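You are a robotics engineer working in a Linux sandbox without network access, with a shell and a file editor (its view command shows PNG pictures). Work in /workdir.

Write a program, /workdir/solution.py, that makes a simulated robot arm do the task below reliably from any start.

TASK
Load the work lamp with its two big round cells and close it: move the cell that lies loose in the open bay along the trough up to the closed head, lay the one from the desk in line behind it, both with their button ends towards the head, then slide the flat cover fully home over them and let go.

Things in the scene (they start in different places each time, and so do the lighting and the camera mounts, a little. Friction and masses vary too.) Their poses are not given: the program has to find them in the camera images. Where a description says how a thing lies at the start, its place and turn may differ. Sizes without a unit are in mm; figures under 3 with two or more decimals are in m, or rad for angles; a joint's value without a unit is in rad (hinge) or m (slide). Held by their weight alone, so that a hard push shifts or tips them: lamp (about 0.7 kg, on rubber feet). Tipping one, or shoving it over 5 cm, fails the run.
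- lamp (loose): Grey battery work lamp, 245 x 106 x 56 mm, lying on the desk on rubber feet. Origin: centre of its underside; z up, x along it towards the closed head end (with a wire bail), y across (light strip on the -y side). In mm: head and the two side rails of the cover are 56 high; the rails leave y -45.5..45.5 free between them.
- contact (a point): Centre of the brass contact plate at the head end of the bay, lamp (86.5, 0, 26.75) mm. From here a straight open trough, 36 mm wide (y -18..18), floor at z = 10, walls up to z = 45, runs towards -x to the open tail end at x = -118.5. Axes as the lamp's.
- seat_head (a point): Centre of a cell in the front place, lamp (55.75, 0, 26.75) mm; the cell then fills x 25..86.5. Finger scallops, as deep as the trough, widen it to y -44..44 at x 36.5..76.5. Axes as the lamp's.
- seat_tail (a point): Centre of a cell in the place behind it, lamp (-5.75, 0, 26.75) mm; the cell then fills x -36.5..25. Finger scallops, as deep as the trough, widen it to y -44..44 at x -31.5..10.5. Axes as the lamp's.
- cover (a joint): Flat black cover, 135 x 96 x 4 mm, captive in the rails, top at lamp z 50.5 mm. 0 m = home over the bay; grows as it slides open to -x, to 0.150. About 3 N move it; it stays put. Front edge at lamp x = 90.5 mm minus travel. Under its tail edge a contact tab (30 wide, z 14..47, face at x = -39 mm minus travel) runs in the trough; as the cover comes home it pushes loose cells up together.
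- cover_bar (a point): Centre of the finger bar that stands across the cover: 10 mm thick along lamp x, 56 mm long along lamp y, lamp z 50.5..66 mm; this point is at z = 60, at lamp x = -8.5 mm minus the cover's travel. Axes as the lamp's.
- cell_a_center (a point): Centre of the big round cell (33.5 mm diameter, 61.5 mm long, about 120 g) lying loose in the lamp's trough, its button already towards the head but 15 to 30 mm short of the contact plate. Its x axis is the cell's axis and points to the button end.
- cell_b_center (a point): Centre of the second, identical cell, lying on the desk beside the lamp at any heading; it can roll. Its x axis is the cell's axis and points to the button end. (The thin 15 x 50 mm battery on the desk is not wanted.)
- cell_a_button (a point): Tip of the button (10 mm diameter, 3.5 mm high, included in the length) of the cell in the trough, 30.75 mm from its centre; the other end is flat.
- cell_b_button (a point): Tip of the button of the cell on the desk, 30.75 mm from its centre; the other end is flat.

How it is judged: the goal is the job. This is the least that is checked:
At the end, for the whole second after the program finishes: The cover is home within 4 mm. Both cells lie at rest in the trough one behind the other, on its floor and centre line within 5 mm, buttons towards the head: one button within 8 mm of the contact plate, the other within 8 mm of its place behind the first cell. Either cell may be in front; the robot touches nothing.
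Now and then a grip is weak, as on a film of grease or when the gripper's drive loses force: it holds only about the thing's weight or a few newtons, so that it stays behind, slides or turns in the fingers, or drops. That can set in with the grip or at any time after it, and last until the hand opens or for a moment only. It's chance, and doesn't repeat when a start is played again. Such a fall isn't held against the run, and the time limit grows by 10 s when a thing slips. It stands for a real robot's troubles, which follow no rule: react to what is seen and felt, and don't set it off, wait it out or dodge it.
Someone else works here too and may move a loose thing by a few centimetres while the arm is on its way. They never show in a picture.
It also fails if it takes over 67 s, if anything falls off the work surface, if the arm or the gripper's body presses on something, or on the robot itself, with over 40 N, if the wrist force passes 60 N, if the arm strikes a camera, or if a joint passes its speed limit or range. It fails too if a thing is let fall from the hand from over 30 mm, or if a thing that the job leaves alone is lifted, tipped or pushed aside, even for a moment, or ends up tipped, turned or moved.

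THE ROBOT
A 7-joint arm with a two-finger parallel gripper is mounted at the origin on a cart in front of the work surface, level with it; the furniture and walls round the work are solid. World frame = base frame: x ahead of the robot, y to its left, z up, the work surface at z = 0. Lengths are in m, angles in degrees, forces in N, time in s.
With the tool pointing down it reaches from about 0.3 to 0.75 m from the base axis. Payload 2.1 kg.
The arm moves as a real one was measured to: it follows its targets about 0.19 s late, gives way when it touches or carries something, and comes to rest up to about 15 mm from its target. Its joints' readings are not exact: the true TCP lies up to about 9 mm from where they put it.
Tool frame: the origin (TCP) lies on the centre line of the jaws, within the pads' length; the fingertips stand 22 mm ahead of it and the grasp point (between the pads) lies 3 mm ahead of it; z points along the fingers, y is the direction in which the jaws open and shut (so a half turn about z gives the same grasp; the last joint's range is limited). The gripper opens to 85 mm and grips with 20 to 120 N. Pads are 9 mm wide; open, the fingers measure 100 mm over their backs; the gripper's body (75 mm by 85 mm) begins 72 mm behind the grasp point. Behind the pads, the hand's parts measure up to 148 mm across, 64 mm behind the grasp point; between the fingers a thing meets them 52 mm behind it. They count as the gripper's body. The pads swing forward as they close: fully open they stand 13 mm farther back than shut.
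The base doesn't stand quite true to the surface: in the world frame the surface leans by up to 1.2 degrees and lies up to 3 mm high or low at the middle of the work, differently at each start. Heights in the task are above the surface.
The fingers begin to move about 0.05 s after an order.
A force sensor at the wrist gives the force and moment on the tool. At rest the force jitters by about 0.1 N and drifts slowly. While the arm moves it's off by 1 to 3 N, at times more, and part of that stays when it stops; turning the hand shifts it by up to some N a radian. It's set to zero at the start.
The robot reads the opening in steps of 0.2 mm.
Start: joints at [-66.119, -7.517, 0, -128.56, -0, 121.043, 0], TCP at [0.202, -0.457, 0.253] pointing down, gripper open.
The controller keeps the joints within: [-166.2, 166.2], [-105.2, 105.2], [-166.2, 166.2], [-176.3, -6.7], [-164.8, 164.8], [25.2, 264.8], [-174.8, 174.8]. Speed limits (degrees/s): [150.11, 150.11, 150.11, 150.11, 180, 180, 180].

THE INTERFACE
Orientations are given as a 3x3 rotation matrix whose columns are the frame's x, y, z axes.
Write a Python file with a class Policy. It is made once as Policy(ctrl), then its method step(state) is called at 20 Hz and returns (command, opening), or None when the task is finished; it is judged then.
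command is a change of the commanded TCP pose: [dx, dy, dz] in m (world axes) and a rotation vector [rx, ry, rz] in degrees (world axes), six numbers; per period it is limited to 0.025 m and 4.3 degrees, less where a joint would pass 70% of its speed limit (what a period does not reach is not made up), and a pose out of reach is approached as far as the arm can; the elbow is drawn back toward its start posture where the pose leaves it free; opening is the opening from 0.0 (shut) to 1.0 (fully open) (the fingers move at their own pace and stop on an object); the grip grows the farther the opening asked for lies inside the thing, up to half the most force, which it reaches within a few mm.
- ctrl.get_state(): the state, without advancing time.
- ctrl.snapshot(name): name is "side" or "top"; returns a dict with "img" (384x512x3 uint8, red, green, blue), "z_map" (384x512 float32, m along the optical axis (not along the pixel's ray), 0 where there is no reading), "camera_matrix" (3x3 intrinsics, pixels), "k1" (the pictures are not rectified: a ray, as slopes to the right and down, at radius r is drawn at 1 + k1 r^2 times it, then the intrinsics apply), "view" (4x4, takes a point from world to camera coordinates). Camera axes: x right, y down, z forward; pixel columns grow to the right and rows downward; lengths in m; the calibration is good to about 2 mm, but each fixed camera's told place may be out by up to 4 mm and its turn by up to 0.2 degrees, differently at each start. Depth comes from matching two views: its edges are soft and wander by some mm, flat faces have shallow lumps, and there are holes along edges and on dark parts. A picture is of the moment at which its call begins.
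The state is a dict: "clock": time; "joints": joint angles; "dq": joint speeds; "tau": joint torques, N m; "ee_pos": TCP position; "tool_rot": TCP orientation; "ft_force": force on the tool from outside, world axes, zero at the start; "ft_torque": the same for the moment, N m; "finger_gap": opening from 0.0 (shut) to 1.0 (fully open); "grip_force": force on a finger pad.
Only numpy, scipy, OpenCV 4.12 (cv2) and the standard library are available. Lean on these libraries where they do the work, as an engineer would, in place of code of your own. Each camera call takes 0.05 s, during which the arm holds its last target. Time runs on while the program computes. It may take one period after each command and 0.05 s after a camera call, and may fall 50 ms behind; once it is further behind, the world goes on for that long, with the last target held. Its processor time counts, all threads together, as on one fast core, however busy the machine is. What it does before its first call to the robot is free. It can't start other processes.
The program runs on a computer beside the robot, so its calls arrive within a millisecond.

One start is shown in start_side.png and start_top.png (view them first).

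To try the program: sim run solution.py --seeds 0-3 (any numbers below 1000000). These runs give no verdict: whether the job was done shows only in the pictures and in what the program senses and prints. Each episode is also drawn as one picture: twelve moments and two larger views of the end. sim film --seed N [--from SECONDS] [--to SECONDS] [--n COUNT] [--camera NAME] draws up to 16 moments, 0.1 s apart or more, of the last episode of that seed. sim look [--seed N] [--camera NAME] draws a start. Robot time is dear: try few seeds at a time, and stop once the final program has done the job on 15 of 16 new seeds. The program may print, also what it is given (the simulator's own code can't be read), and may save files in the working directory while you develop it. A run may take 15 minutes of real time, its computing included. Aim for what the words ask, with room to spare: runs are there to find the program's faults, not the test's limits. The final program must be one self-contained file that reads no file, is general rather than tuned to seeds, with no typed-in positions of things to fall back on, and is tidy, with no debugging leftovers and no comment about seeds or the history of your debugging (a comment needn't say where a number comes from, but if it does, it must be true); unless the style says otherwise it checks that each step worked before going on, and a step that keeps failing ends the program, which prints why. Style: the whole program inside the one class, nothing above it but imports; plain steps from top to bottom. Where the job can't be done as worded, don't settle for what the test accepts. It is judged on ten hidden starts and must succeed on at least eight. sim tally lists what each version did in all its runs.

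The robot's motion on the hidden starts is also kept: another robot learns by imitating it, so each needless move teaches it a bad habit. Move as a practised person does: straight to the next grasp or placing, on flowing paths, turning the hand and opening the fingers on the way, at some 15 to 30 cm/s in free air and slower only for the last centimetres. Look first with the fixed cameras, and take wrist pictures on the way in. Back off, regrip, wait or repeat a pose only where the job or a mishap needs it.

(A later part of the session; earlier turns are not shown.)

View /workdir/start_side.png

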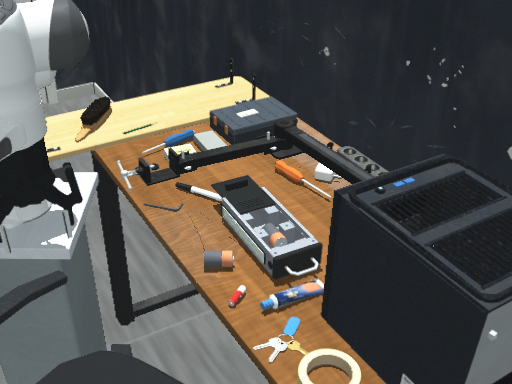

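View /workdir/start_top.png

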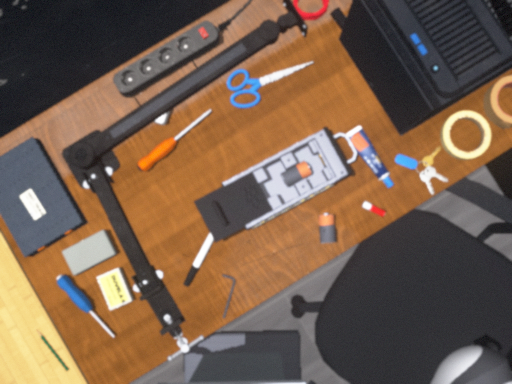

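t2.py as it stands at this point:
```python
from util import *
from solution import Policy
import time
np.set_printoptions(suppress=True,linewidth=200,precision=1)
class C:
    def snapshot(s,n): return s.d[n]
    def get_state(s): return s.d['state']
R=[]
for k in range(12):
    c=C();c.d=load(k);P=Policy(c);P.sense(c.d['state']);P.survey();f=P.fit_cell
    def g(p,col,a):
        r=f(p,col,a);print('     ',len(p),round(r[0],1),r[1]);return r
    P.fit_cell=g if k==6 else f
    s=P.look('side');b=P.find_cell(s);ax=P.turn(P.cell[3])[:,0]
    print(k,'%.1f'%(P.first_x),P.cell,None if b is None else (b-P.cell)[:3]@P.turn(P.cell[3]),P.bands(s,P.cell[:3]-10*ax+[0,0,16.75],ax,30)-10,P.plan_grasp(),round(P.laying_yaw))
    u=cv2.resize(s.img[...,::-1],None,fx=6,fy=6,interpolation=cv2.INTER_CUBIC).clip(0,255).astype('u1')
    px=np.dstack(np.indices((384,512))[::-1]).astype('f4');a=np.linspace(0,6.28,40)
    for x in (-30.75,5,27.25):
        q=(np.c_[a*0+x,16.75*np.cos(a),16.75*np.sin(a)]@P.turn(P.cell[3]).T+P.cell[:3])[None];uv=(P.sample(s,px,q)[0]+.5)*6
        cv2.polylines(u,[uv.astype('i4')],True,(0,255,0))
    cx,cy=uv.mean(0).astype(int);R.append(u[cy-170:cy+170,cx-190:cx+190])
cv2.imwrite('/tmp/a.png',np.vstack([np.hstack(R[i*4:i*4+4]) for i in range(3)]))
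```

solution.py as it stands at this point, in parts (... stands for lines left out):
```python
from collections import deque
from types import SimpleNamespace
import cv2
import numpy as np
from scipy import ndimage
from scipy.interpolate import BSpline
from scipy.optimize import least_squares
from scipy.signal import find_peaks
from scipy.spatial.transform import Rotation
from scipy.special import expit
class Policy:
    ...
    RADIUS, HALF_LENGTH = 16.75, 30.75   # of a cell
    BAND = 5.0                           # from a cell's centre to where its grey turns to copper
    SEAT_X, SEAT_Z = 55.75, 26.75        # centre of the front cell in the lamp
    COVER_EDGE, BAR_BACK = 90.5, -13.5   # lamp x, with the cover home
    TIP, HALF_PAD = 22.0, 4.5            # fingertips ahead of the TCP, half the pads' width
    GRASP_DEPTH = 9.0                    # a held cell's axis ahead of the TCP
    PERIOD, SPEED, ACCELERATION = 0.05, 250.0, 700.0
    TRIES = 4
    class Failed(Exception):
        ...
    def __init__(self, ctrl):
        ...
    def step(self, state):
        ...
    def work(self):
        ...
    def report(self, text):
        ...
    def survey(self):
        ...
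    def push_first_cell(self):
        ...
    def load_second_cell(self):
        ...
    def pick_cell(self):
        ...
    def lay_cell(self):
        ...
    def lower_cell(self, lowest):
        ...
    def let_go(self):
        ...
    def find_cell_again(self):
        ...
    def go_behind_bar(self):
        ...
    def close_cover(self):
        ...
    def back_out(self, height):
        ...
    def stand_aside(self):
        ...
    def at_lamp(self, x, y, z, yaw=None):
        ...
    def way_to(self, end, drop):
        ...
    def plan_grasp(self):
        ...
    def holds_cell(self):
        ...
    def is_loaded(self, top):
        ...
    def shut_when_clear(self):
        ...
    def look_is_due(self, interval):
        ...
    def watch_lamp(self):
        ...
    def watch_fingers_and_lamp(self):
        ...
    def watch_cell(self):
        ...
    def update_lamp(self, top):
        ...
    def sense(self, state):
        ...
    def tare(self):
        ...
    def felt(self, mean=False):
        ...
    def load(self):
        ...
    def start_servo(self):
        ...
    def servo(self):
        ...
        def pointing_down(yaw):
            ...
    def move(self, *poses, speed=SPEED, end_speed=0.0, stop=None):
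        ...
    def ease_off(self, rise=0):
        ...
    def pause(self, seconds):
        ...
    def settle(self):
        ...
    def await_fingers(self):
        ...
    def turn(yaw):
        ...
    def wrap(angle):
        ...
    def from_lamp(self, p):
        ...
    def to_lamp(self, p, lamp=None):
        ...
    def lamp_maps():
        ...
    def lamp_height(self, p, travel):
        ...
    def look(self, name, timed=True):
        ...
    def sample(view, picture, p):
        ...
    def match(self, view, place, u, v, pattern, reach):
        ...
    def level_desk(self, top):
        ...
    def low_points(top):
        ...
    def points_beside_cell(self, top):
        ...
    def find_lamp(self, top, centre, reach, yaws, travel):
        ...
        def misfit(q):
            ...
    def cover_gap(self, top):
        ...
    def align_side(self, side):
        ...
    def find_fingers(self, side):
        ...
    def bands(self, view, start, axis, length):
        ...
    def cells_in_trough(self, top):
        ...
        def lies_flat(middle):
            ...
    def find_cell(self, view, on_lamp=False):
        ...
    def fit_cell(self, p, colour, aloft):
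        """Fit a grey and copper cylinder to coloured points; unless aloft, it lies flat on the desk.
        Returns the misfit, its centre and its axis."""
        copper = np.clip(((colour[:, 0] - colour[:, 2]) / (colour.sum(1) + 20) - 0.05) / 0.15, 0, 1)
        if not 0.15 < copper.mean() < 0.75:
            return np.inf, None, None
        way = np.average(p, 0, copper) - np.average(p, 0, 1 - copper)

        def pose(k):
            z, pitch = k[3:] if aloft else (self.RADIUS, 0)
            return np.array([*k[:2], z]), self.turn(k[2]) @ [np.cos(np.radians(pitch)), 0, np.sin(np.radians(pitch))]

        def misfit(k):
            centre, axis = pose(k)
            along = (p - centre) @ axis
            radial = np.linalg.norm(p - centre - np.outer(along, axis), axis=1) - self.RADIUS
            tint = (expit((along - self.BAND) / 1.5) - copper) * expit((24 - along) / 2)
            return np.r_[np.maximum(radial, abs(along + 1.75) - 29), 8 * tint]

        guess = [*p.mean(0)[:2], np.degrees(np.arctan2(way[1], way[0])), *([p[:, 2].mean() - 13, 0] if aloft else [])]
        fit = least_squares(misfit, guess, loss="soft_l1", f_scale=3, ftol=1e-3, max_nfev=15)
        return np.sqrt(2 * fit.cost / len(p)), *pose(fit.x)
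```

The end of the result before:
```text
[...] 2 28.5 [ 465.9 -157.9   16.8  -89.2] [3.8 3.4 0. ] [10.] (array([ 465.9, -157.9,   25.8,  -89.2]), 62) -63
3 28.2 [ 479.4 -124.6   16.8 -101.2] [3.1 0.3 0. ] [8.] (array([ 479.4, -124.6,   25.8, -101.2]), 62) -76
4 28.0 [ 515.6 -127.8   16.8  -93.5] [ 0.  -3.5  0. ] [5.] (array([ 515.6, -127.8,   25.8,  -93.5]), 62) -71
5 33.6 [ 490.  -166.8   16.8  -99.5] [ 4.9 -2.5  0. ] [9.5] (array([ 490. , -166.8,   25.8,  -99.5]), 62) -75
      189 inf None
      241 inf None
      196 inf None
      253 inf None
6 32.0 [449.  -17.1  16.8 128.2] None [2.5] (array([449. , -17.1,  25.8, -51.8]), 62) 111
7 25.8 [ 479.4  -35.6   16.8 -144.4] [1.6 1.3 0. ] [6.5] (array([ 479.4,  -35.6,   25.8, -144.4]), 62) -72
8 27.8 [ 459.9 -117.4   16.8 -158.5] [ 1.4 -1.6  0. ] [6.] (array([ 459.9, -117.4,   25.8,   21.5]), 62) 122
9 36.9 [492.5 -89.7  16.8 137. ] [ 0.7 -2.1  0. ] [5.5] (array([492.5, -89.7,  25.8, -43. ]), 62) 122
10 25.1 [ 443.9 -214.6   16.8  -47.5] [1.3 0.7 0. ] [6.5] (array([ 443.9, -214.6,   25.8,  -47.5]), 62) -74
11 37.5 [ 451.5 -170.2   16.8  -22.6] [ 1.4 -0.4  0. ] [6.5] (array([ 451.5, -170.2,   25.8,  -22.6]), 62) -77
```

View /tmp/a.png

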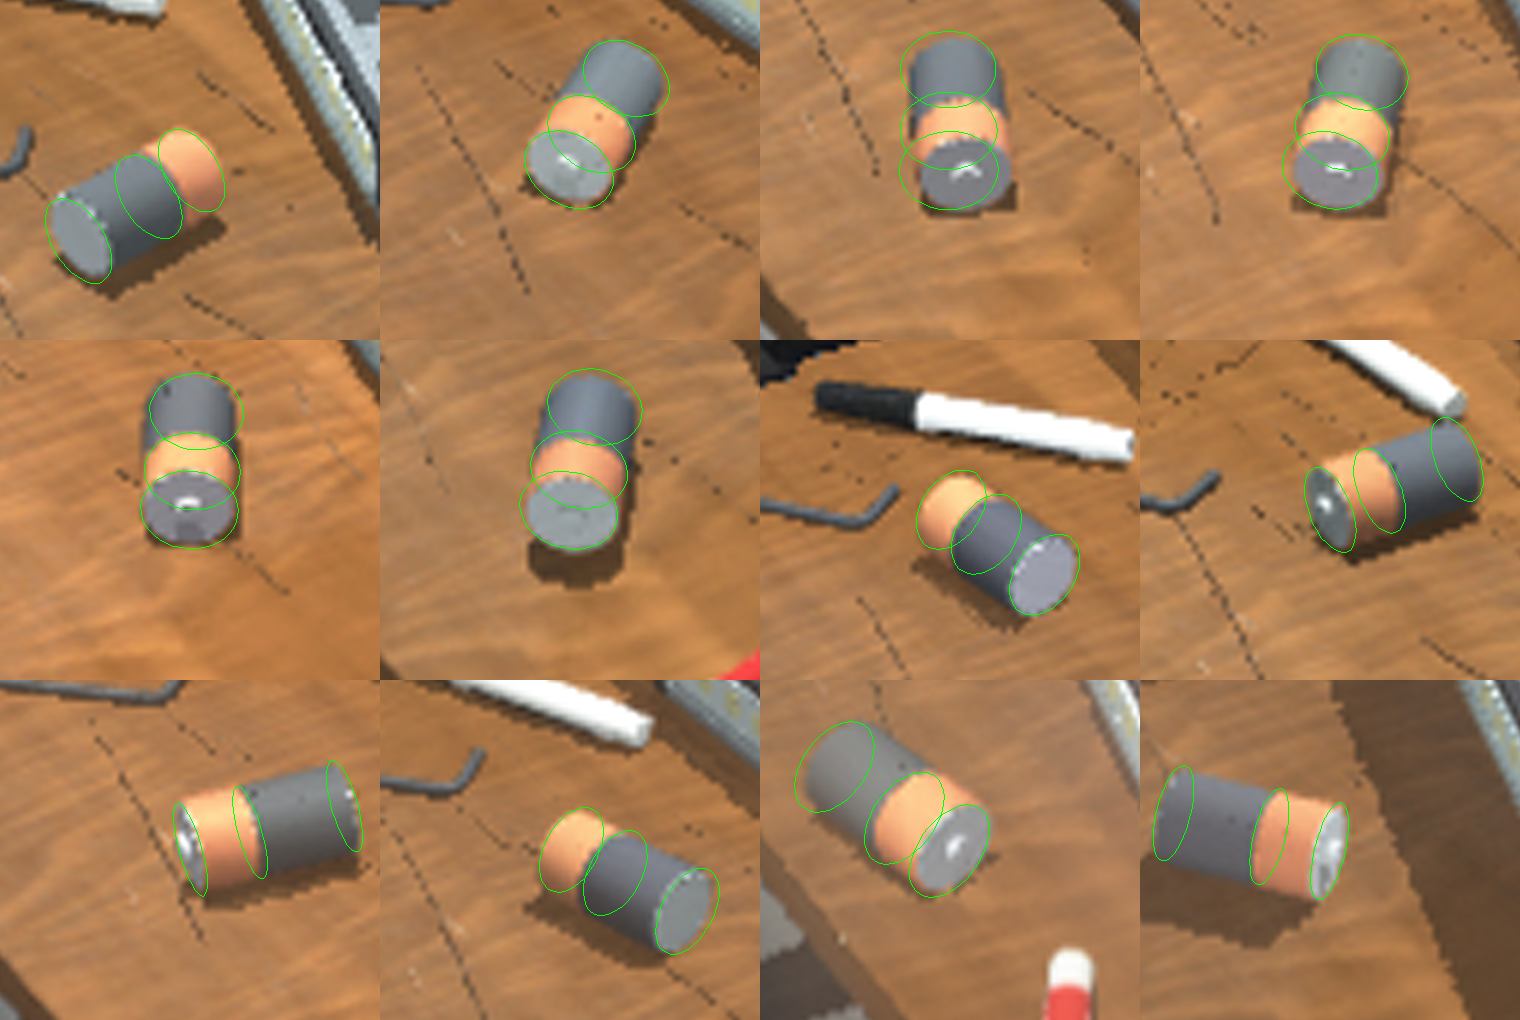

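```bash
cd /workdir; sed -i 's/if not 0.15 < copper.mean() < 0.75/if not 0.04 < copper.mean() < 0.75/; s/BAND = 5.0 /BAND = 5.5 /; s/x > 116/x > 115/; s/x <= 116/x <= 115/' solution.py; OMP_NUM_THREADS=1 python3 t2.py | cut -c1-90; cat solution.py devtail.py > dev.py; sim run dev.py --seeds 0-1
```

```text
0 36.9 [478.7 -75.7  16.8  44.6] [1.9 1.1 0. ] [7.5] (array([478.7, -75.7,  25.8,  44.6]),
1 29.8 [ 461.3  -80.7   16.8 -110.6] [ 0.5 -3.3  0. ] [5.5] (array([ 461.3,  -80.7,   25.8
2 28.0 [ 465.9 -157.5   16.8  -88.8] [2.7 2.8 0. ] [9.5] (array([ 465.9, -157.5,   25.8,  
3 27.7 [ 479.6 -124.2   16.8 -101.4] [ 2.  -0.2  0. ] [7.5] (array([ 479.6, -124.2,   25.8
4 27.5 [ 515.6 -127.    16.8  -93.7] [-0.6 -3.9  0. ] [5.] (array([ 515.6, -127. ,   25.8,
5 33.1 [ 490.1 -166.5   16.8  -99.6] [ 4.7 -2.5  0. ] [10.] (array([ 490.1, -166.5,   25.8
      189 4.8 [286.1 127.9  16.8]
      241 2.9 [450.4 -13.9  16.8]
      196 3.8 [ 557.5 -294.4   16.8]
      264 inf None
6 31.5 [449.4 -17.5  16.8 128.1] [-2.7 -2.6  0. ] [4.] (array([449.4, -17.5,  25.8, -51.9]
7 25.3 [ 480.1  -35.    16.8 -144.4] [1.5 0.3 0. ] [7.] (array([ 480.1,  -35. ,   25.8, -1
8 27.3 [ 460.2 -117.3   16.8 -158.6] [ 1.1 -2.6  0. ] [6.5] (array([ 460.2, -117.3,   25.8
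9 36.4 [492.7 -90.1  16.8 137.6] [ 1.4 -2.4  0. ] [7.] (array([492.7, -90.1,  25.8, -42.4]
10 24.6 [ 443.7 -214.3   16.8  -47.4] [1.1 0.7 0. ] [6.5] (array([ 443.7, -214.3,   25.8, 
11 37.0 [ 450.7 -169.9   16.8  -22.4] [1.1 0.4 0. ] [6.5] (array([ 450.7, -169.9,   25.8, 
seed 0: ran (36.48 s, 0.33 s of it while the program computed)
  peaks (forces smoothed over 0.04 s; joint_speed as a share of its limit): {'wrist_N': 7.51, 'joint_speed': 0.48}
  printed:
       fingers 2.8 [ 2.5  3.4 -4.6] [ 45. -88. 145.]
       fingers 3.1 [ 1.5  3.4 -4.2] [  2. -33. 119.]
      5.1 s  first cell pushed up to the head (-2.5 mm from where it was expected)
      9.0 s  the fingers did not close on the cell
     15.9 s  second cell set down (-0.5 mm from the expected height)
     17.6 s  both cells lie in the trough
     20.7 s  cover pushed (+2.8 mm from where it should stop)
     22.3 s  the lamp is seen 3 mm from where it was
     22.3 s  cover seen 3.4 mm open
     23.3 s  the lamp is seen 9 mm from where it was
     23.8 s  the lamp is seen 11 mm from where it was
     25.6 s  cover pushed (+1.6 mm from where it should stop)
     27.1 s  the lamp is seen 11 mm from where it was
     27.1 s  cover seen 3.6 mm open
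     29.6 s  cover pushed (-0.1 mm from where it should stop)
     31.1 s  the lamp is seen 3 mm from where it was
     31.1 s  cover seen 3.7 mm open
     33.5 s  cover pushed (-0.8 mm from where it should stop)
     35.1 s  cover seen 2.6 mm open
     35.1 s  both cells are in and the cover is home
    log 1 lamp [599.1   9.6 -77.1] travel 150 A 36.9 cell [476. -72.  17.  48.] hs [ 1.9  0.8 -2.9]
seed 1: ran (30.41 s, 0.36 s of it while the program computed)
  peaks (forces smoothed over 0.04 s; joint_speed as a share of its limit): {'wrist_N': 6.07, 'joint_speed': 0.35}
  printed:
       fingers 2.7 [-3.1  9.  -4. ] [ -9. -97. 142.]
       fingers 3.0 [-3.9  8.8 -3.8] [-26. -27. 116.]
      5.0 s  first cell pushed up to the head (-3.0 mm from where it was expected)
     11.4 s  second cell set down (+1.5 mm from the expected height)
     13.1 s  both cells lie in the trough
     16.1 s  cover pushed (+3.8 mm from where it should stop)
     17.7 s  the lamp is seen 9 mm from where it was
     17.7 s  cover seen 4.1 mm open
     19.9 s  cover pushed (-2.3 mm from where it should stop)
     21.4 s  cover seen 4.7 mm open
     23.7 s  cover pushed (-0.6 mm from where it should stop)
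     25.2 s  the lamp is seen 3 mm from where it was
     25.2 s  cover seen 5.1 mm open
     27.4 s  cover pushed (-2.3 mm from where it should stop)
     28.9 s  cover seen 4.9 mm open
    Stopped at 28.9 s: the cover won't go home
    log 0 lamp [600.6 -40.1 -53.4] travel 140 A 29.8 cell [ 461.  -81.   17. -111.] hs [-3.7  5.  -1.5]
seed 0 drawn, picture: /workdir/pics/film_15_0.png
seed 1 drawn, picture: /workdir/pics/film_15_1.png
2 run
```

View /workdir/pics/film_15_1.png

```bash
cd /workdir; cat > lg.py <<'E'
import pickle,sys,numpy as np
from solution import Policy as P
np.set_printoptions(suppress=True,linewidth=200,precision=1,formatter={'float':'{:6.1f}'.format})
log,sn=pickle.load(open(f'logs/{sys.argv[1]}.pkl','rb'))
a,b=float(sys.argv[2]),float(sys.argv[3]);n=int(sys.argv[4]) if len(sys.argv)>4 else 1
for l in [l for l in log if a<=l['t']<=b][::n]:
    R=P.turn(l['lamp'][2]);o=np.r_[l['lamp'][:2],0]
    print('%5.2f'%l['t'],'g',(l['goal'][:3]-o)@R,'%4.0f'%l['goal'][3],'p',(l['tcp']-o)@R,'e',(l['lag'][:3]-l['tcp'])@R,'tr',l['trim'][:3]@R,'f',l['f'],'%4.1f %3.0f %3.0f'%(l['st']['finger_gap']*85,l['st']['grip_force'],l['cpu']*1e3))
E
python3 lg.py 0 2 16.6 2; python3 lg.py 1 8 9.3
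```

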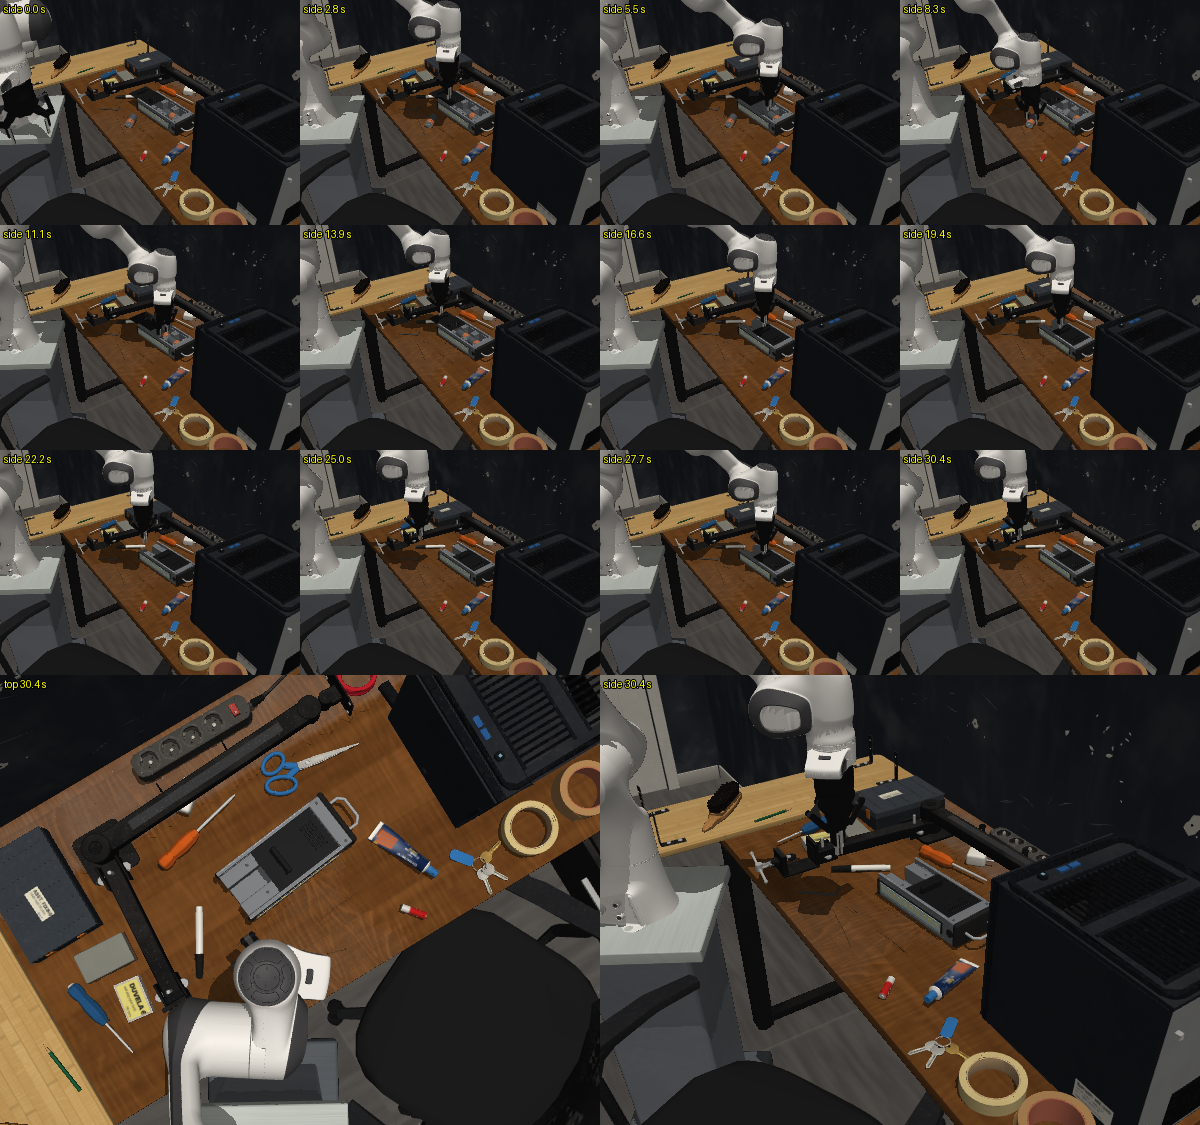

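```text
 2.00 g [  17.2 -188.5  166.7]  -58 p [  25.0 -260.0  184.1] e [   5.7    4.6   -0.9] tr [  -1.4    3.2   -0.9] f [  -0.3    0.2   -0.6]  0.0   0  39
 2.15 g [  12.4 -164.9  160.5]  -57 p [  15.3 -223.7  174.5] e [   8.1    4.5   -0.2] tr [  -0.7    3.5   -0.8] f [  -1.2    1.4   -0.7]  0.0   0   0
 2.25 g [   7.7 -141.3  154.0]  -57 p [  10.7 -200.4  170.2] e [   7.9    5.0   -2.0] tr [  -0.2    3.8   -0.9] f [   0.4    1.3   -0.7]  0.0   0   1
 2.35 g [   2.9 -117.8  147.2]  -56 p [   6.6 -175.6  165.9] e [   7.3    3.4   -3.8] tr [   0.3    4.1   -1.2] f [  -0.2    0.6    0.8]  0.0   0   1
 2.50 g [  -4.2  -82.7  136.3]  -55 p [  -0.2 -139.4  156.7] e [   7.1    1.8   -4.1] tr [   0.9    4.2   -1.5] f [  -0.3    2.2    0.2]  0.0   0   1
 2.60 g [  -8.9  -59.5  128.3]  -55 p [  -4.7 -118.9  149.4] e [   6.6    6.1   -4.2] tr [   1.3    4.6   -1.8] f [  -0.8   -0.1    0.5]  0.0   0   1
 2.70 g [ -15.7  -25.6  114.2]  -54 p [  -8.5  -96.5  141.8] e [   5.7    6.8   -4.0] tr [   1.6    5.0   -2.0] f [   1.0   -0.5    0.9]  0.0   0  17
 2.90 g [ -20.1   -3.9   99.9]  -54 p [ -26.9  -46.4  122.7] e [  14.9    2.4   -2.7] tr [   3.5    5.2   -2.2] f [  -1.3    0.8   -0.2]  0.0   0   0
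 3.00 g [ -20.9   -0.0   92.0]  -53 p [ -26.1  -27.0  116.5] e [  10.4    1.0   -5.8] tr [   4.7    5.4   -2.8] f [  -0.7    0.0    0.2]  0.0   0  17
 3.15 g [ -20.9    0.2   85.0]  -53 p [ -21.7   -7.4  103.1] e [   3.0   -3.6   -3.2] tr [   5.9    4.6   -3.9] f [   0.7    1.3    0.2]  0.0   0   1
 3.25 g [ -21.0    0.3   78.0]  -53 p [ -20.9   -2.2   92.2] e [   1.1   -3.6    1.1] tr [   6.2    3.7   -3.9] f [   0.5    1.6   -1.2]  0.0   0   1
 3.35 g [ -21.0    0.3   71.0]  -53 p [ -20.6   -1.6   82.3] e [   0.3   -1.4    4.4] tr [   6.3    3.3   -3.1] f [   0.4   -0.9   -1.2]  0.0   0   1
 3.45 g [ -20.9    0.2   64.0]  -53 p [ -19.5   -1.4   75.9] e [  -1.1   -0.1    4.1] tr [   6.2    3.2   -2.0] f [   0.4    0.0   -0.2]  0.0   0   0
 3.55 g [ -20.1    0.1   57.1]  -53 p [ -18.4   -0.5   72.0] e [  -2.3   -0.2    1.2] tr [   5.7    3.2   -1.6] f [   0.4    0.2   -0.7]  0.0   0   1
 3.65 g [ -17.0    0.1   50.8]  -53 p [ -18.3    0.8   68.4] e [  -2.1   -1.1   -2.0] tr [   5.2    3.0   -1.9] f [   0.6    0.1   -0.7]  0.0   0   1
 3.75 g [ -11.3    0.0   47.0]  -53 p [ -18.5    1.6   62.9] e [  -0.3   -1.7   -3.1] tr [   5.0    2.6   -2.6] f [   0.6    1.1   -0.1]  0.0   0   0
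 3.85 g [  -5.0    0.0   46.0]  -53 p [ -17.7    1.0   55.6] e [   2.0   -1.1   -1.2] tr [   5.3    2.3   -3.0] f [   0.1    0.8   -0.7]  0.0   0   1
 3.95 g [  -2.9   -0.0   46.0]  -53 p [ -14.7   -1.6   48.0] e [   3.1    1.6    2.7] tr [   6.1    2.5   -2.6] f [  -0.4   -1.1   -1.4]  0.0   0   1
 4.05 g [   1.1   -0.0   46.0]  -53 p [  -9.7   -4.8   43.5] e [   1.8    4.8    5.1] tr [   6.7    3.6   -1.3] f [  -0.2   -0.3   -0.3]  0.0   0   1
 4.15 g [   5.1   -0.0   46.0]  -53 p [  -3.6   -5.0   43.4] e [  -0.5    5.0    4.0] tr [   6.7    5.0   -0.1] f [   0.5   -0.8   -0.0]  0.0   0   1
 4.25 g [   9.1   -0.0   46.0]  -53 p [   2.3   -2.4   46.1] e [  -2.4    2.3    0.6] tr [   6.2    5.9    0.3] f [   0.8   -0.8   -0.0]  0.0   0   1
 4.35 g [  13.1   -0.0   46.0]  -53 p [   6.8    0.6   48.6] e [  -3.0   -0.6   -2.2] tr [   5.4    5.9   -0.1] f [   0.2   -0.3    0.9] -0.0   0   0
 4.45 g [  15.4    0.0   46.0]  -53 p [  10.0    1.4   48.8] e [  -2.3   -1.4   -2.6] tr [   4.7    5.5   -0.8] f [  -0.2   -0.4    1.0]  0.0   0   1
 4.55 g [  17.2    0.0   46.0]  -53 p [  12.6    0.6   47.7] e [  -1.6   -0.6   -1.6] tr [   4.2    5.3   -1.4] f [   0.0    0.3    1.3]  0.0   0   0
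 4.65 g [  19.0    0.0   46.0]  -53 p [  15.3   -0.4   46.1] e [  -1.7    0.4   -0.1] tr [   3.7    5.3   -1.5] f [   0.6   -0.3    1.0]  0.0   0   1
 4.75 g [  20.8    0.0   46.0]  -53 p [  17.2   -0.8   45.0] e [  -1.3    0.8    1.0] tr [   3.3    5.5   -1.3] f [  -2.5   -0.2    3.1]  0.0   2   0
 4.85 g [  22.6    0.0   46.0]  -53 p [  17.2    0.1   45.2] e [   0.8   -0.1    0.8] tr [   3.4    5.5   -1.0] f [  -1.4   -0.1    0.6]  0.0   1   1
 4.95 g [  24.4    0.0   46.0]  -53 p [  17.4    0.6   45.2] e [   2.7   -0.6    0.8] tr [   4.0    5.4   -0.8] f [  -2.4   -0.7    1.3] -0.0   1   0
 5.05 g [  19.0   -1.8   48.5]  -53 p [  20.5   -1.8   47.7] e [   0.0    0.0    0.0] tr [   4.5    5.3   -0.7] f [  -3.7   -0.6    1.3] -0.0   2   1
 5.15 g [  14.8   -1.8   56.0]  -53 p [  20.9   -1.8   47.7] e [  -1.2   -0.0    0.6] tr [   4.3    5.3   -0.6] f [  -2.7   -0.4    1.3] -0.0   2   1
 5.25 g [  12.2   -1.8   71.5]  -53 p [  20.5   -1.4   47.5] e [  -2.8   -0.3    4.3] tr [   3.7    5.2    0.1] f [   0.2   -0.3    0.1]  0.0   0   1
 5.35 g [  11.5   -1.8   90.6]  -53 p [  19.5    0.1   48.6] e [  -4.0   -1.9   11.7] tr [   3.1    5.0    1.8] f [   0.7   -1.1   -0.7]  0.0   0   1
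 5.45 g [   8.6   -8.1  101.5]  -56 p [  18.6    3.5   56.4] e [  -4.8   -5.3   15.4] tr [   2.3    4.3    4.2] f [   0.6    0.0   -1.6]  0.0   0  22
 5.60 g [   3.5  -19.2  106.0]  -61 p [  17.3    5.1   82.7] e [  -6.5  -10.5    4.9] tr [   1.0    2.3    6.0] f [  -0.5    0.5   -0.2]  5.9   0   1
 5.70 g [  -2.7  -32.6  108.8]  -67 p [  16.8    2.3  100.0] e [  -9.3  -13.8   -4.4] tr [  -0.1    0.5    5.7] f [   0.7    0.2    0.8] 20.9   0   1
 5.85 g [ -12.0  -52.8  110.7]  -75 p [  11.9  -15.7  110.8] e [ -11.1   -9.7   -7.3] tr [  -1.4   -0.8    4.8] f [   0.6   -0.8    1.1] 43.3   0   1
 5.95 g [ -18.3  -66.3  111.3]  -81 p [   4.3  -32.1  109.1] e [  -9.3   -5.7   -2.4] tr [  -2.2   -1.4    4.5] f [   0.1   -1.2    0.1] 58.3   0   1
 6.05 g [ -27.6  -86.5  110.8]  -90 p [  -4.1  -47.4  105.7] e [  -6.6   -2.6    3.0] tr [  -2.8   -1.6    4.6] f [   1.7   -1.2    1.0] 62.0   0  20
 6.20 g [ -33.8 -100.0  108.8]  -95 p [ -15.6  -66.8  105.2] e [  -4.2   -2.9    4.8] tr [  -3.2   -1.9    5.2] f [  -0.7   -0.9    0.5] 62.0   0   1
 6.30 g [ -39.9 -113.2  104.5] -101 p [ -22.1  -78.9  107.4] e [  -3.9   -4.0    2.0] tr [  -3.5   -2.2    5.4] f [   0.6   -0.7   -0.2] 62.0   0   1
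 6.45 g [ -47.9 -130.6   89.7] -108 p [ -30.5 -101.0  108.6] e [  -4.3   -1.1   -3.5] tr [  -3.9   -2.4    5.1] f [   0.7   -1.6    0.0] 62.0   0   1
 6.55 g [ -50.1 -135.4   76.4] -110 p [ -36.4 -114.5  105.4] e [  -4.2   -0.2   -7.5] tr [  -4.3   -2.4    4.5] f [  -0.6   -1.2    2.3] 62.0   0   0
 6.65 g [ -50.4 -136.1   67.8] -111 p [ -43.3 -126.8   95.7] e [  -1.4    3.2   -6.7] tr [  -4.6   -2.1    3.6] f [   0.7   -3.1    1.2] 62.0   0  20
 6.80 g [ -50.5 -136.1   60.8] -111 p [ -53.7 -139.3   76.2] e [   5.6    8.4    0.8] tr [  -3.4    0.1    3.5] f [  -1.6   -0.8   -2.6] 62.0   0   1
 6.90 g [ -50.5 -136.1   53.8] -111 p [ -56.4 -141.7   69.1] e [   7.2    8.4    0.7] tr [  -1.8    2.0    3.8] f [  -1.0   -0.6   -1.6] 62.0   0   1
 7.00 g [ -50.5 -136.1   46.8] -111 p [ -55.1 -140.4   65.8] e [   5.3    5.8   -2.9] tr [  -0.5    3.5    3.3] f [  -0.3    0.0   -0.4] 62.0   0   1
 7.10 g [ -50.5 -136.1   39.8] -111 p [ -53.6 -138.9   62.2] e [   3.5    3.6   -6.1] tr [   0.4    4.4    2.1] f [  -0.6   -0.0    0.1] 62.0   0   0
 7.20 g [ -50.4 -136.1   32.8] -111 p [ -52.9 -138.3   55.9] e [   2.6    2.6   -6.8] tr [   1.1    5.1    0.5] f [  -0.7   -0.1   -0.4] 62.0   0   1
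 7.30 g [ -50.4 -136.1   26.8] -111 p [ -53.1 -138.5   47.0] e [   2.7    2.6   -4.9] tr [   1.7    5.7   -0.8] f [   0.3   -0.5   -0.8] 62.0   0   1
 7.40 g [ -50.4 -136.1   25.8] -111 p [ -53.3 -138.8   37.3] e [   2.9    2.8   -1.5] tr [   2.4    6.4   -1.4] f [  -0.0   -0.4   -0.6] 62.0   0   1
 7.50 g [ -50.4 -136.1   25.8] -111 p [ -53.1 -138.7   28.9] e [   2.7    2.6    2.6] tr [   3.2    7.1   -1.0] f [  -0.2   -0.2   -0.5] 62.0   0   0
 7.60 g [ -50.4 -136.1   25.8] -111 p [ -52.3 -138.0   24.2] e [   1.8    1.9    4.7] tr [   3.8    7.8    0.3] f [  -0.4    0.1   -1.4] 62.0   0   0
 7.70 g [ -50.4 -136.1   25.8] -111 p [ -50.7 -136.5   24.0] e [   0.3    0.5    3.5] tr [   4.0    8.0    1.5] f [  -0.1   -0.1   -0.9] 62.0   0   0
 7.80 g [ -50.4 -136.1   25.8] -111 p [ -48.8 -134.8   25.4] e [  -1.6   -1.3    1.3] tr [   3.7    7.8    2.0] f [  -0.2   -0.0   -0.2] 56.1   0   0
 7.90 g [ -50.4 -136.1   25.8] -111 p [ -48.1 -134.1   26.0] e [  -2.3   -2.0    0.3] tr [   3.0    7.2    2.1] f [  -0.2    0.2   -0.6] 41.3   0   0
 8.00 g [ -50.4 -136.1   25.8] -111 p [ -47.8 -133.8   26.6] e [  -2.6   -2.3   -0.6] tr [   2.3    6.5    2.1] f [  -0.0    0.5   -0.5] 30.2  60   0
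 8.10 g [ -50.4 -136.1   25.8] -111 p [ -47.9 -133.8   26.6] e [  -2.6   -2.3   -0.7] tr [   1.5    5.9    1.9] f [  -0.4    0.1   -1.8] 30.2  60   0
 8.25 g [ -50.4 -136.1   38.0] -111 p [ -48.1 -134.0   26.4] e [  -2.4   -2.1    1.1] tr [   0.5    5.0    2.1] f [  -0.2    0.1   -0.8] 30.2  60   1
 8.35 g [ -50.4 -136.1   53.7] -111 p [ -48.0 -134.0   26.5] e [  -2.4   -2.1    6.2] tr [  -0.1    4.5    3.1] f [  -0.5   -0.1   -2.0] 30.2  60   1
 8.45 g [ -50.4 -136.1   74.1] -111 p [ -47.9 -133.9   28.4] e [  -2.5   -2.2   13.3] tr [  -0.5    4.1    5.0] f [  -0.2    0.5   -3.4] 30.2  60   1
 8.55 g [ -50.3 -135.7   91.9] -110 p [ -48.6 -134.4   37.3] e [  -1.8   -1.7   17.7] tr [  -0.8    3.9    7.3] f [  -1.1   -0.1   -3.9] 30.2  60  39
 8.70 g [ -48.5 -129.2  100.0] -108 p [ -47.7 -133.3   67.1] e [  -2.5   -2.1    7.7] tr [  -1.2    3.4    9.6] f [   0.1    0.3   -2.6] 30.2  60   1
 8.80 g [ -45.2 -117.6  104.9] -103 p [ -47.0 -132.0   88.0] e [  -2.4   -0.6   -2.2] tr [  -1.7    3.2    9.7] f [   0.6   -0.3   -1.2] 30.2  60   1
 8.90 g [ -41.4 -103.8  107.7]  -97 p [ -47.8 -128.9  103.4] e [   0.1    2.6   -9.3] tr [  -1.8    3.5    8.7] f [  -0.2   -1.6   -1.7] 30.2  60   1
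 9.05 g [ -35.6  -83.0  109.5]  -88 p [ -49.3 -116.8  112.6] e [   5.7    5.2  -10.5] tr [  -1.2    4.0    7.4] f [   0.2    0.8   -1.8] 30.2  60   1
 9.15 g [ -31.7  -69.1  109.7]  -82 p [ -48.8 -105.9  113.8] e [   8.8    7.3   -8.4] tr [  -0.5    4.6    6.6] f [  -0.8   -0.6   -1.1] 30.2  60   1
 9.25 g [ -27.8  -55.2  109.5]  -77 p [ -45.2  -91.2  114.3] e [   8.9    5.2   -6.9] tr [   0.2    5.1    6.1] f [  -0.1    0.9   -1.3] 30.2  60   1
 9.35 g [ -22.0  -34.4  107.9]  -68 p [ -39.4  -74.7  114.6] e [   6.7    1.9   -6.2] tr [   0.7    5.3    5.6] f [   0.4   -0.1   -1.7] 30.2  60  30
 9.50 g [ -18.1  -20.6  105.3]  -62 p [ -31.3  -53.0  113.1] e [   4.3    0.9   -4.9] tr [   1.2    5.3    5.1] f [   0.2    0.7   -2.5] 30.2  60   1
 9.60 g [ -14.8   -9.0  100.8]  -57 p [ -27.0  -40.9  111.2] e [   3.9    2.6   -4.3] tr [   1.5    5.5    4.7] f [  -0.5    0.9   -1.4] 30.2  60   1
 9.70 g [ -12.9   -1.9   94.5]  -54 p [ -23.8  -27.4  109.1] e [   4.3    1.4   -4.8] tr [   1.9    5.7    4.3] f [   0.8    1.6   -1.1] 30.2  60   1
 9.85 g [ -12.3    0.0   87.8]  -53 p [ -19.6   -8.2  103.5] e [   3.8   -4.0   -5.3] tr [   2.8    5.0    3.1] f [   0.5    2.3   -0.9] 30.2  60   1
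 9.95 g [ -12.3    0.0   83.2]  -53 p [ -17.0   -1.5   96.9] e [   2.8   -5.3   -3.5] tr [   3.4    3.9    2.2] f [  -0.2    0.7   -0.8] 30.2  60   0
10.05 g [ -12.3    0.0   78.8]  -53 p [ -15.9   -0.7   89.1] e [   2.5   -3.0   -0.0] tr [   4.1    3.0    2.0] f [   0.2    1.3   -0.0] 30.2  60   0
10.15 g [ -12.3    0.0   74.2]  -53 p [ -16.0   -2.6   82.3] e [   3.1    0.6    2.4] tr [   4.8    2.9    2.5] f [  -0.1    0.1   -0.3] 30.2  60   0
10.25 g [ -12.3    0.0   69.8]  -53 p [ -15.7   -3.9   78.3] e [   3.0    2.8    1.9] tr [   5.7    3.5    3.1] f [  -0.3   -0.1   -0.8] 30.2  60   0
10.35 g [ -12.3    0.0   65.2]  -53 p [ -14.3   -2.9   76.4] e [   1.8    2.3   -0.6] tr [   6.2    4.2    3.1] f [   0.0   -0.1   -0.3] 30.2  60   0
10.45 g [ -12.3    0.0   60.8]  -53 p [ -13.3   -1.2   74.3] e [   0.9    0.9   -3.1] tr [   6.5    4.6    2.4] f [  -0.4    0.1    0.4] 30.2  60   0
10.55 g [ -12.3    0.0   56.2]  -53 p [ -13.3   -0.1   70.5] e [   0.9   -0.1   -3.7] tr [   6.7    4.6    1.4] f [  -0.1   -0.2   -0.6] 30.2  60   0
10.65 g [ -12.3    0.0   51.8]  -53 p [ -13.7    0.3   64.8] e [   1.3   -0.3   -2.5] tr [   7.1    4.5    0.7] f [  -0.3    0.2   -0.7] 30.2  60   0
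10.75 g [ -12.3    0.0   47.2]  -53 p [ -13.6   -0.7   58.3] e [   1.3    0.7   -0.6] tr [   7.4    4.6    0.4] f [  -0.7   -0.8   -0.8] 30.2  60   0
10.85 g [ -12.3    0.0   42.8]  -53 p [ -12.5   -1.3   52.6] e [   0.2    1.3    0.7] tr [   7.6    4.9    0.5] f [  -1.1    0.0   -0.3] 30.2  60   0
10.95 g [ -12.3    0.0   39.5]  -53 p [ -11.8   -1.1   47.7] e [  -0.5    1.1    1.1] tr [   7.5    5.2    0.8] f [  -0.5   -0.1   -0.2] 30.2  60   0
11.05 g [ -12.3    0.0   37.5]  -53 p [ -11.7   -1.0   43.7] e [  -0.6    1.1    1.2] tr [   7.3    5.5    1.1] f [  -0.6   -0.9   -0.2] 30.2  60   1
11.15 g [ -12.3    0.0   35.5]  -53 p [ -12.1   -1.0   40.5] e [  -0.3    1.0    1.1] tr [   7.2    5.8    1.4] f [  -0.2   -0.8   -0.9] 30.2  60   0
11.25 g [ -12.3    0.0   33.5]  -53 p [ -12.3   -0.9   38.4] e [  -0.1    1.0    0.6] tr [   7.2    6.1    1.6] f [  -0.3   -1.0   -0.3] 30.2  60   0
11.35 g [ -12.3   -0.3   31.5]  -53 p [ -12.1   -0.9   37.3] e [  -0.2    0.9   -0.7] tr [   7.1    6.4    1.5] f [  -1.4   -2.3    2.8] 30.2  61   0
11.45 g [ -12.1   -0.9   37.3]  -53 p [ -12.0   -0.8   37.3] e [  -0.0   -0.0   -0.0] tr [   7.1    6.4    1.5] f [  -1.5   -2.3    3.8] 30.2  61   0
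11.55 g [ -12.1   -0.9   39.0]  -53 p [ -11.2   -0.0   36.9] e [  -0.9   -0.8    0.4] tr [   6.9    6.2    1.6] f [  -0.2    0.0    0.7] 43.5   0   1
11.65 g [ -12.1   -0.9   47.8]  -53 p [ -10.4    0.7   37.3] e [  -1.7   -1.6    1.0] tr [   6.5    5.8    1.8] f [  -0.2   -0.0    0.6] 49.9   0   1
11.75 g [ -12.1   -0.9   63.5]  -53 p [  -9.9    0.9   37.7] e [  -2.2   -1.8    4.8] tr [   6.0    5.4    2.7] f [  -0.4   -0.1    0.3] 49.9   0   1
11.85 g [ -12.1   -0.9   82.8]  -53 p [  -8.4    2.4   40.5] e [  -3.7   -3.3   11.0] tr [   5.5    4.9    4.3] f [  -0.6   -0.6    0.3] 49.9   0   1
11.95 g [ -12.1   -0.9   94.2]  -53 p [  -6.7    3.8   50.1] e [  -5.3   -4.6   13.4] tr [   4.7    4.2    6.4] f [   0.1    0.2   -0.4] 49.9   0   1
12.05 g [ -12.1   -0.9  106.6]  -53 p [  -5.5    4.0   68.2] e [  -6.6   -4.9    8.3] tr [   3.8    3.5    7.8] f [   0.4    0.9   -0.1] 49.9   0   1
12.15 g [ -15.2   -0.8  113.2]  -53 p [  -5.0    3.6   89.4] e [  -7.1   -4.4   -0.4] tr [   2.6    2.8    8.1] f [  -0.2    0.5    0.4] 49.9   0   1
12.25 g [ -28.7   -0.8  116.9]  -53 p [  -5.5    2.6  107.9] e [  -8.3   -3.4   -8.6] tr [   1.1    2.1    6.9] f [  -0.8    0.1    1.8] 36.6   0   1
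12.35 g [ -49.6   -0.7  119.0]  -53 p [  -7.9    2.7  118.6] e [ -12.3   -3.5  -11.7] tr [  -0.8    1.5    5.0] f [   1.0    0.3    1.7] 21.6   0   1
12.45 g [ -74.5   -0.5  119.9]  -53 p [ -17.0    3.2  119.6] e [ -15.6   -3.9   -7.4] tr [  -2.6    1.0    3.9] f [   1.2    0.3    2.0]  6.9   0   1
12.55 g [ -99.5   -0.4  119.9]  -53 p [ -36.8    2.5  114.5] e [ -13.2   -3.2    1.1] tr [  -3.9    0.7    3.8] f [   1.4    0.5    1.6]  0.0   0   1
12.65 g [-124.5   -0.3  118.8]  -53 p [ -63.7    4.2  110.8] e [  -7.2   -4.8    6.7] tr [  -4.5    0.4    4.2] f [   0.6    0.3    0.8]  0.0   0   0
12.75 g [-148.4   -0.1  115.4]  -53 p [ -92.4    7.8  111.7] e [  -1.2   -8.2    6.4] tr [  -4.7   -0.1    4.7] f [  -0.0   -0.9    1.3]  0.0   0   1
12.85 g [-165.1   -0.0  109.1]  -53 p [-119.3    9.2  115.6] e [   2.7   -9.5    1.4] tr [  -4.6   -0.8    4.9] f [  -0.9    1.0    0.9]  0.0   0   1
12.95 g [-171.8   -0.0  100.8]  -53 p [-142.3    6.9  117.8] e [   5.3   -7.1   -4.1] tr [  -4.1   -1.6    4.6] f [  -1.1    1.2    2.5]  0.0   0   1
13.05 g [-172.2    0.0   98.0]  -53 p [-159.5    2.6  114.8] e [   7.6   -2.7   -6.3] tr [  -3.0   -2.2    3.7] f [  -2.2    0.0    1.9]  0.0   0   1
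13.20 g [-172.3    0.0   90.5]  -53 p [-170.6   -3.9  103.0] e [   6.8    3.9   -1.5] tr [  -0.7   -1.3    2.8] f [  -0.1   -0.7   -1.3]  0.0   0   1
13.30 g [-172.3    0.0   85.5]  -53 p [-170.9   -6.5   98.0] e [   3.2    6.5   -1.5] tr [   0.4    0.2    2.5] f [   0.5   -0.4   -1.4]  0.0   0   1
13.40 g [-171.1    0.0   80.7]  -53 p [-169.4   -5.9   94.9] e [  -0.4    5.9   -3.2] tr [   0.5    1.8    1.7] f [   1.3   -0.8   -1.1]  0.0   0   1
13.50 g [-167.0    0.0   78.1]  -53 p [-168.9   -4.7   91.1] e [  -1.4    4.7   -4.0] tr [   0.1    3.2    0.7] f [   0.8   -0.7   -0.9]  0.0   0   1
13.60 g [-162.2   -0.0   77.5]  -53 p [-169.5   -3.8   85.9] e [   0.5    3.8   -2.6] tr [   0.1    4.3   -0.2] f [   1.2   -0.8   -1.4]  0.0   0   1
13.70 g [-158.7   -0.0   77.5]  -53 p [-169.1   -4.0   80.5] e [   2.9    4.0    0.3] tr [   0.8    5.3   -0.3] f [   0.6   -0.7   -2.2]  0.0   0   1
13.80 g [-156.2   -0.0   77.5]  -53 p [-165.9   -4.1   77.2] e [   2.8    4.1    2.1] tr [   1.6    6.5    0.2] f [   1.2   -0.8   -2.1]  0.0   0   1
13.90 g [-147.4    0.0   77.5]  -53 p [-160.4   -2.8   76.9] e [   0.6    2.8    1.6] tr [   1.9    7.4    0.7] f [   1.2   -0.6   -1.6]  0.0   0   1
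14.00 g [-135.4    0.0   77.5]  -53 p [-156.0   -1.1   77.7] e [   1.6    1.1    0.3] tr [   2.1    7.7    0.8] f [  -1.3   -1.7   -2.0] -0.0   1   1
14.10 g [-123.4    0.0   77.5]  -53 p [-152.9   -0.8   77.5] e [   6.4    0.8    0.3] tr [   3.2    7.9    0.9] f [  -2.7   -2.6   -0.1] -0.0   1   1
14.20 g [-111.4    0.0   77.5]  -53 p [-145.9   -1.0   77.8] e [   9.1    1.0   -0.1] tr [   4.8    8.1    0.9] f [  -2.5   -1.5   -1.4] -0.0   1   0
14.30 g [ -99.4    0.0   77.5]  -53 p [-134.0   -1.1   77.8] e [   8.0    1.1   -0.2] tr [   6.2    8.2    0.9] f [  -2.7   -1.6   -1.9] -0.0   1   1
14.40 g [ -87.4    0.0   77.5]  -53 p [-118.9   -1.2   77.9] e [   4.2    1.2   -0.4] tr [   7.1    8.4    0.8] f [  -2.5   -1.3   -1.2] -0.0   1   1
14.50 g [ -75.4    0.0   77.5]  -53 p [-103.7   -1.3   78.0] e [   0.6    1.3   -0.4] tr [   7.3    8.6    0.8] f [  -3.0   -1.5   -2.3] -0.0   1   1
14.60 g [ -63.4    0.0   77.5]  -53 p [ -90.6   -1.3   78.0] e [  -0.7    1.3   -0.5] tr [   7.2    8.9    0.7] f [  -1.9   -1.4   -1.3] -0.0   1   1
14.70 g [ -51.4    0.0   77.5]  -53 p [ -79.7   -1.4   78.1] e [   0.3    1.4   -0.6] tr [   7.2    9.1    0.6] f [  -1.6   -2.0   -0.8] -0.0   1   1
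14.80 g [ -39.4    0.0   77.5]  -53 p [ -69.5   -1.4   78.2] e [   2.1    1.4   -0.7] tr [   7.5    9.3    0.5] f [  -1.8   -2.3   -0.8] -0.0   1   1
14.90 g [ -30.5    0.0   77.5]  -53 p [ -58.6   -1.5   78.3] e [   3.0    1.5   -0.8] tr [   8.0    9.5    0.3] f [  -1.8   -2.8   -0.7] -0.0   2   1
15.00 g [ -28.0   -0.0   77.5]  -53 p [ -46.4   -1.6   78.4] e [   1.3    1.6   -0.9] tr [   8.4    9.9    0.2] f [  -1.2   -2.6    0.1] -0.0   2   1
15.10 g [ -26.0   -0.0   77.5]  -53 p [ -34.9   -1.6   78.4] e [  -2.7    1.6   -0.9] tr [   7.9   10.3   -0.0] f [  -0.9   -3.7    0.8] -0.0   2   1
15.20 g [ -24.0   -0.0   77.5]  -53 p [ -27.4   -1.4   78.3] e [  -5.0    1.4   -0.8] tr [   6.7   10.7   -0.3] f [  -0.7   -3.5   -0.0] -0.0   2   0
15.30 g [ -22.0   -0.0   77.5]  -53 p [ -25.1   -0.4   77.8] e [  -3.6    0.4   -0.3] tr [   5.5   10.9   -0.4] f [  -1.9   -2.7   -0.0] -0.0   1   1
15.40 g [ -21.0    0.0   77.5]  -53 p [ -24.7    0.4   77.4] e [  -1.2   -0.4    0.1] tr [   5.0   10.8   -0.4] f [  -1.4   -2.6    0.6] -0.0   1   1
15.50 g [ -19.0    0.0   77.5]  -53 p [ -24.6    0.6   77.4] e [   0.9   -0.6    0.1] tr [   5.1   10.6   -0.3] f [  -1.3   -3.1    0.3] -0.0   1   1
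15.60 g [ -17.0    0.0   77.5]  -53 p [ -24.4    0.7   77.4] e [   2.7   -0.7    0.1] tr [   5.8   10.4   -0.3] f [  -1.7   -3.2   -0.2] -0.0   1   1
15.70 g [ -15.0    0.0   77.5]  -53 p [ -23.1    0.8   77.4] e [   3.4   -0.8    0.1] tr [   6.7   10.2   -0.3] f [  -1.7   -3.4   -0.5] -0.0   1   0
15.80 g [ -13.0    0.0   77.5]  -53 p [ -20.3    0.7   77.4] e [   2.6   -0.7    0.1] tr [   7.6   10.0   -0.2] f [  -1.8   -2.6   -0.8] -0.0   1   1
15.90 g [ -11.0    0.0   77.5]  -53 p [ -16.9    0.7   77.4] e [   1.3   -0.7    0.1] tr [   8.1    9.8   -0.2] f [  -1.9   -2.6   -0.7] -0.0   2   1
16.00 g [  -9.0    0.0   77.5]  -53 p [ -15.1    0.8   77.4] e [   1.4   -0.8    0.1] tr [   8.4    9.6   -0.2] f [  -3.0   -2.7    0.4] -0.0   2   0
16.10 g [  -8.0   -0.0   77.5]  -53 p [ -14.6    1.1   77.4] e [   2.9   -1.1    0.1] tr [   9.1    9.3   -0.2] f [  -3.5   -3.0    0.5] -0.0   2   0
16.20 g [ -18.5    1.2   80.4]  -53 p [ -13.6    1.4   77.5] e [  -0.8   -0.2    0.1] tr [   9.0    9.3   -0.2] f [  -4.0   -2.6    0.2] -0.0   2   1
16.30 g [ -22.7    1.2   91.7]  -53 p [ -13.0    1.7   77.4] e [  -3.2   -0.6    1.6] tr [   8.3    9.1    0.1] f [  -2.4   -2.6    0.1] -0.0   2   1
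16.40 g [ -25.1   -1.2  104.9]  -53 p [ -13.3    2.0   77.5] e [  -5.4   -0.9    7.0] tr [   7.2    9.0    1.3] f [   0.0   -1.7   -1.7] -0.0   0   1
16.50 g [ -34.4  -13.1  112.9]  -53 p [ -13.3    4.3   80.9] e [  -8.4   -4.6   11.9] tr [   5.8    8.4    3.4] f [   1.2   -0.9   -2.8]  0.0   0   1
16.60 g [ -48.2  -30.9  120.3]  -53 p [ -14.2    6.7   91.0] e [ -13.0  -12.5   10.3] tr [   4.2    6.9    4.9] f [   1.3   -0.0   -2.6]  0.0   0   1
 8.01 g [  56.3 -136.4   32.8]   45 p [  52.5 -138.7   52.3] e [   3.7    2.6   -3.3] tr [   0.7    1.6   -1.0] f [   1.1   -0.3   -0.3] 62.0   0   1
 8.06 g [  56.3 -136.4   29.3]   45 p [  52.4 -138.8   48.4] e [   3.8    2.6   -2.8] tr [   1.1    1.9   -1.4] f [   0.5    0.2   -0.5] 62.0   0   0
 8.11 g [  56.3 -136.4   26.8]   45 p [  52.5 -139.0   44.4] e [   3.7    2.8   -2.3] tr [   1.6    2.3   -1.6] f [   0.8    0.0    0.2] 62.0   0   1
 8.16 g [  56.3 -136.4   26.2]   45 p [  52.8 -139.4   40.5] e [   3.5    3.1   -1.7] tr [   2.0    2.7   -1.9] f [   0.8   -0.5   -0.3] 62.0   0   1
 8.21 g [  56.3 -136.4   25.8]   45 p [  53.2 -139.7   36.6] e [   3.1    3.4   -0.8] tr [   2.4    3.1   -2.0] f [   0.2   -0.8    0.1] 62.0   0   1
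 8.26 g [  56.3 -136.4   25.8]   45 p [  53.7 -139.9   33.0] e [   2.6    3.6    0.4] tr [   2.8    3.6   -1.9] f [   1.2    0.3   -0.5] 62.0   0   1
 8.31 g [  56.3 -136.4   25.8]   45 p [  54.0 -140.0   29.8] e [   2.3    3.6    1.6] tr [   3.1    4.1   -1.7] f [   1.0   -0.4   -0.6] 62.0   0   0
 8.36 g [  56.3 -136.4   25.8]   45 p [  54.4 -139.7   27.4] e [   1.9    3.4    2.6] tr [   3.4    4.6   -1.3] f [   1.7   -0.5   -0.6] 62.0   0   0
 8.41 g [  56.3 -136.4   25.8]   45 p [  54.6 -139.2   25.8] e [   1.7    2.8    3.1] tr [   3.6    5.0   -0.8] f [   0.9   -0.3   -0.6] 62.0   0   0
 8.46 g [  56.3 -136.4   25.8]   45 p [  54.9 -138.5   25.0] e [   1.4    2.1    3.0] tr [   3.8    5.3   -0.4] f [   0.7   -0.3   -0.5] 62.0   0   0
 8.51 g [  56.3 -136.4   25.8]   45 p [  55.3 -137.4   25.0] e [   1.1    1.0    2.4] tr [   4.0    5.5   -0.0] f [   0.3    0.1   -0.6] 62.0   0   0
 8.56 g [  56.3 -136.4   25.8]   45 p [  55.6 -136.3   25.6] e [   0.7   -0.1    1.4] tr [   4.1    5.5    0.2] f [   0.9   -0.1   -0.1] 62.0   0   0
 8.61 g [  56.3 -136.4   25.8]   45 p [  56.0 -135.3   26.1] e [   0.4   -1.1    0.5] tr [   4.1    5.3    0.3] f [   1.3   -0.1   -0.7] 56.1   0   0
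 8.66 g [  56.3 -136.4   25.8]   45 p [  56.2 -134.5   26.5] e [   0.1   -1.9   -0.1] tr [   4.1    5.0    0.3] f [   1.3   -0.0   -0.6] 48.7   0   0
 8.71 g [  56.3 -136.4   25.8]   45 p [  56.4 -134.3   26.7] e [  -0.0   -2.1   -0.4] tr [   4.1    4.7    0.2] f [   1.1    0.0   -0.1] 41.3   0   0
 8.76 g [  56.3 -136.4   25.8]   45 p [  56.5 -134.3   26.7] e [  -0.2   -2.1   -0.6] tr [   4.1    4.4    0.1] f [   0.7    0.3   -0.1] 33.7   0   0
 8.81 g [  56.3 -136.4   25.8]   45 p [  56.8 -133.8   27.4] e [  -0.5   -2.6   -1.3] tr [   4.0    4.0   -0.1] f [   1.0    0.8   -0.6] 30.0  60   0
 8.86 g [  56.3 -136.4   25.8]   45 p [  56.9 -133.8   27.3] e [  -0.6   -2.6   -1.4] tr [   3.9    3.6   -0.3] f [   0.5   -0.6   -2.3] 30.0  60   0
 8.91 g [  56.3 -136.4   25.8]   45 p [  56.9 -134.0   27.1] e [  -0.6   -2.4   -1.2] tr [   3.8    3.2   -0.5] f [   0.7   -0.6    2.0] 30.0  61   0
 8.96 g [  56.3 -136.4   27.5]   45 p [  56.9 -134.0   27.1] e [  -0.6   -2.4   -1.2] tr [   3.8    2.9   -0.7] f [   1.1    0.4   -0.2] 30.0  61   1
 9.01 g [  56.4 -136.2   31.0]   45 p [  56.9 -134.0   27.0] e [  -0.6   -2.4   -1.0] tr [   3.7    2.5   -0.8] f [   0.2    0.3    1.7] 30.0  61   1
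 9.06 g [  56.4 -136.1   36.2]   45 p [  57.0 -134.2   26.8] e [  -0.7   -2.2    0.0] tr [   3.6    2.2   -0.8] f [   0.9   -0.0   -0.4] 36.1   0   1
 9.11 g [  56.4 -135.9   43.2]   45 p [  57.2 -134.4   26.7] e [  -0.9   -1.9    1.7] tr [   3.5    2.0   -0.6] f [   0.9   -0.4   -0.4] 43.5   0   1
 9.16 g [  56.5 -135.6   52.0]   45 p [  57.5 -134.5   26.7] e [  -1.1   -1.7    4.3] tr [   3.3    1.8   -0.1] f [   0.8   -0.0   -0.4] 46.0   0   1
 9.21 g [  56.6 -135.3   62.5]   45 p [  57.8 -134.5   26.8] e [  -1.4   -1.6    8.0] tr [   3.2    1.6    0.6] f [   1.1   -0.5   -1.1] 46.0   0   1
 9.26 g [  56.7 -134.9   73.9]   45 p [  58.1 -134.3   27.9] e [  -1.7   -1.7   12.1] tr [   3.1    1.5    1.5] f [   0.9   -0.1   -1.1] 46.0   0   1
```

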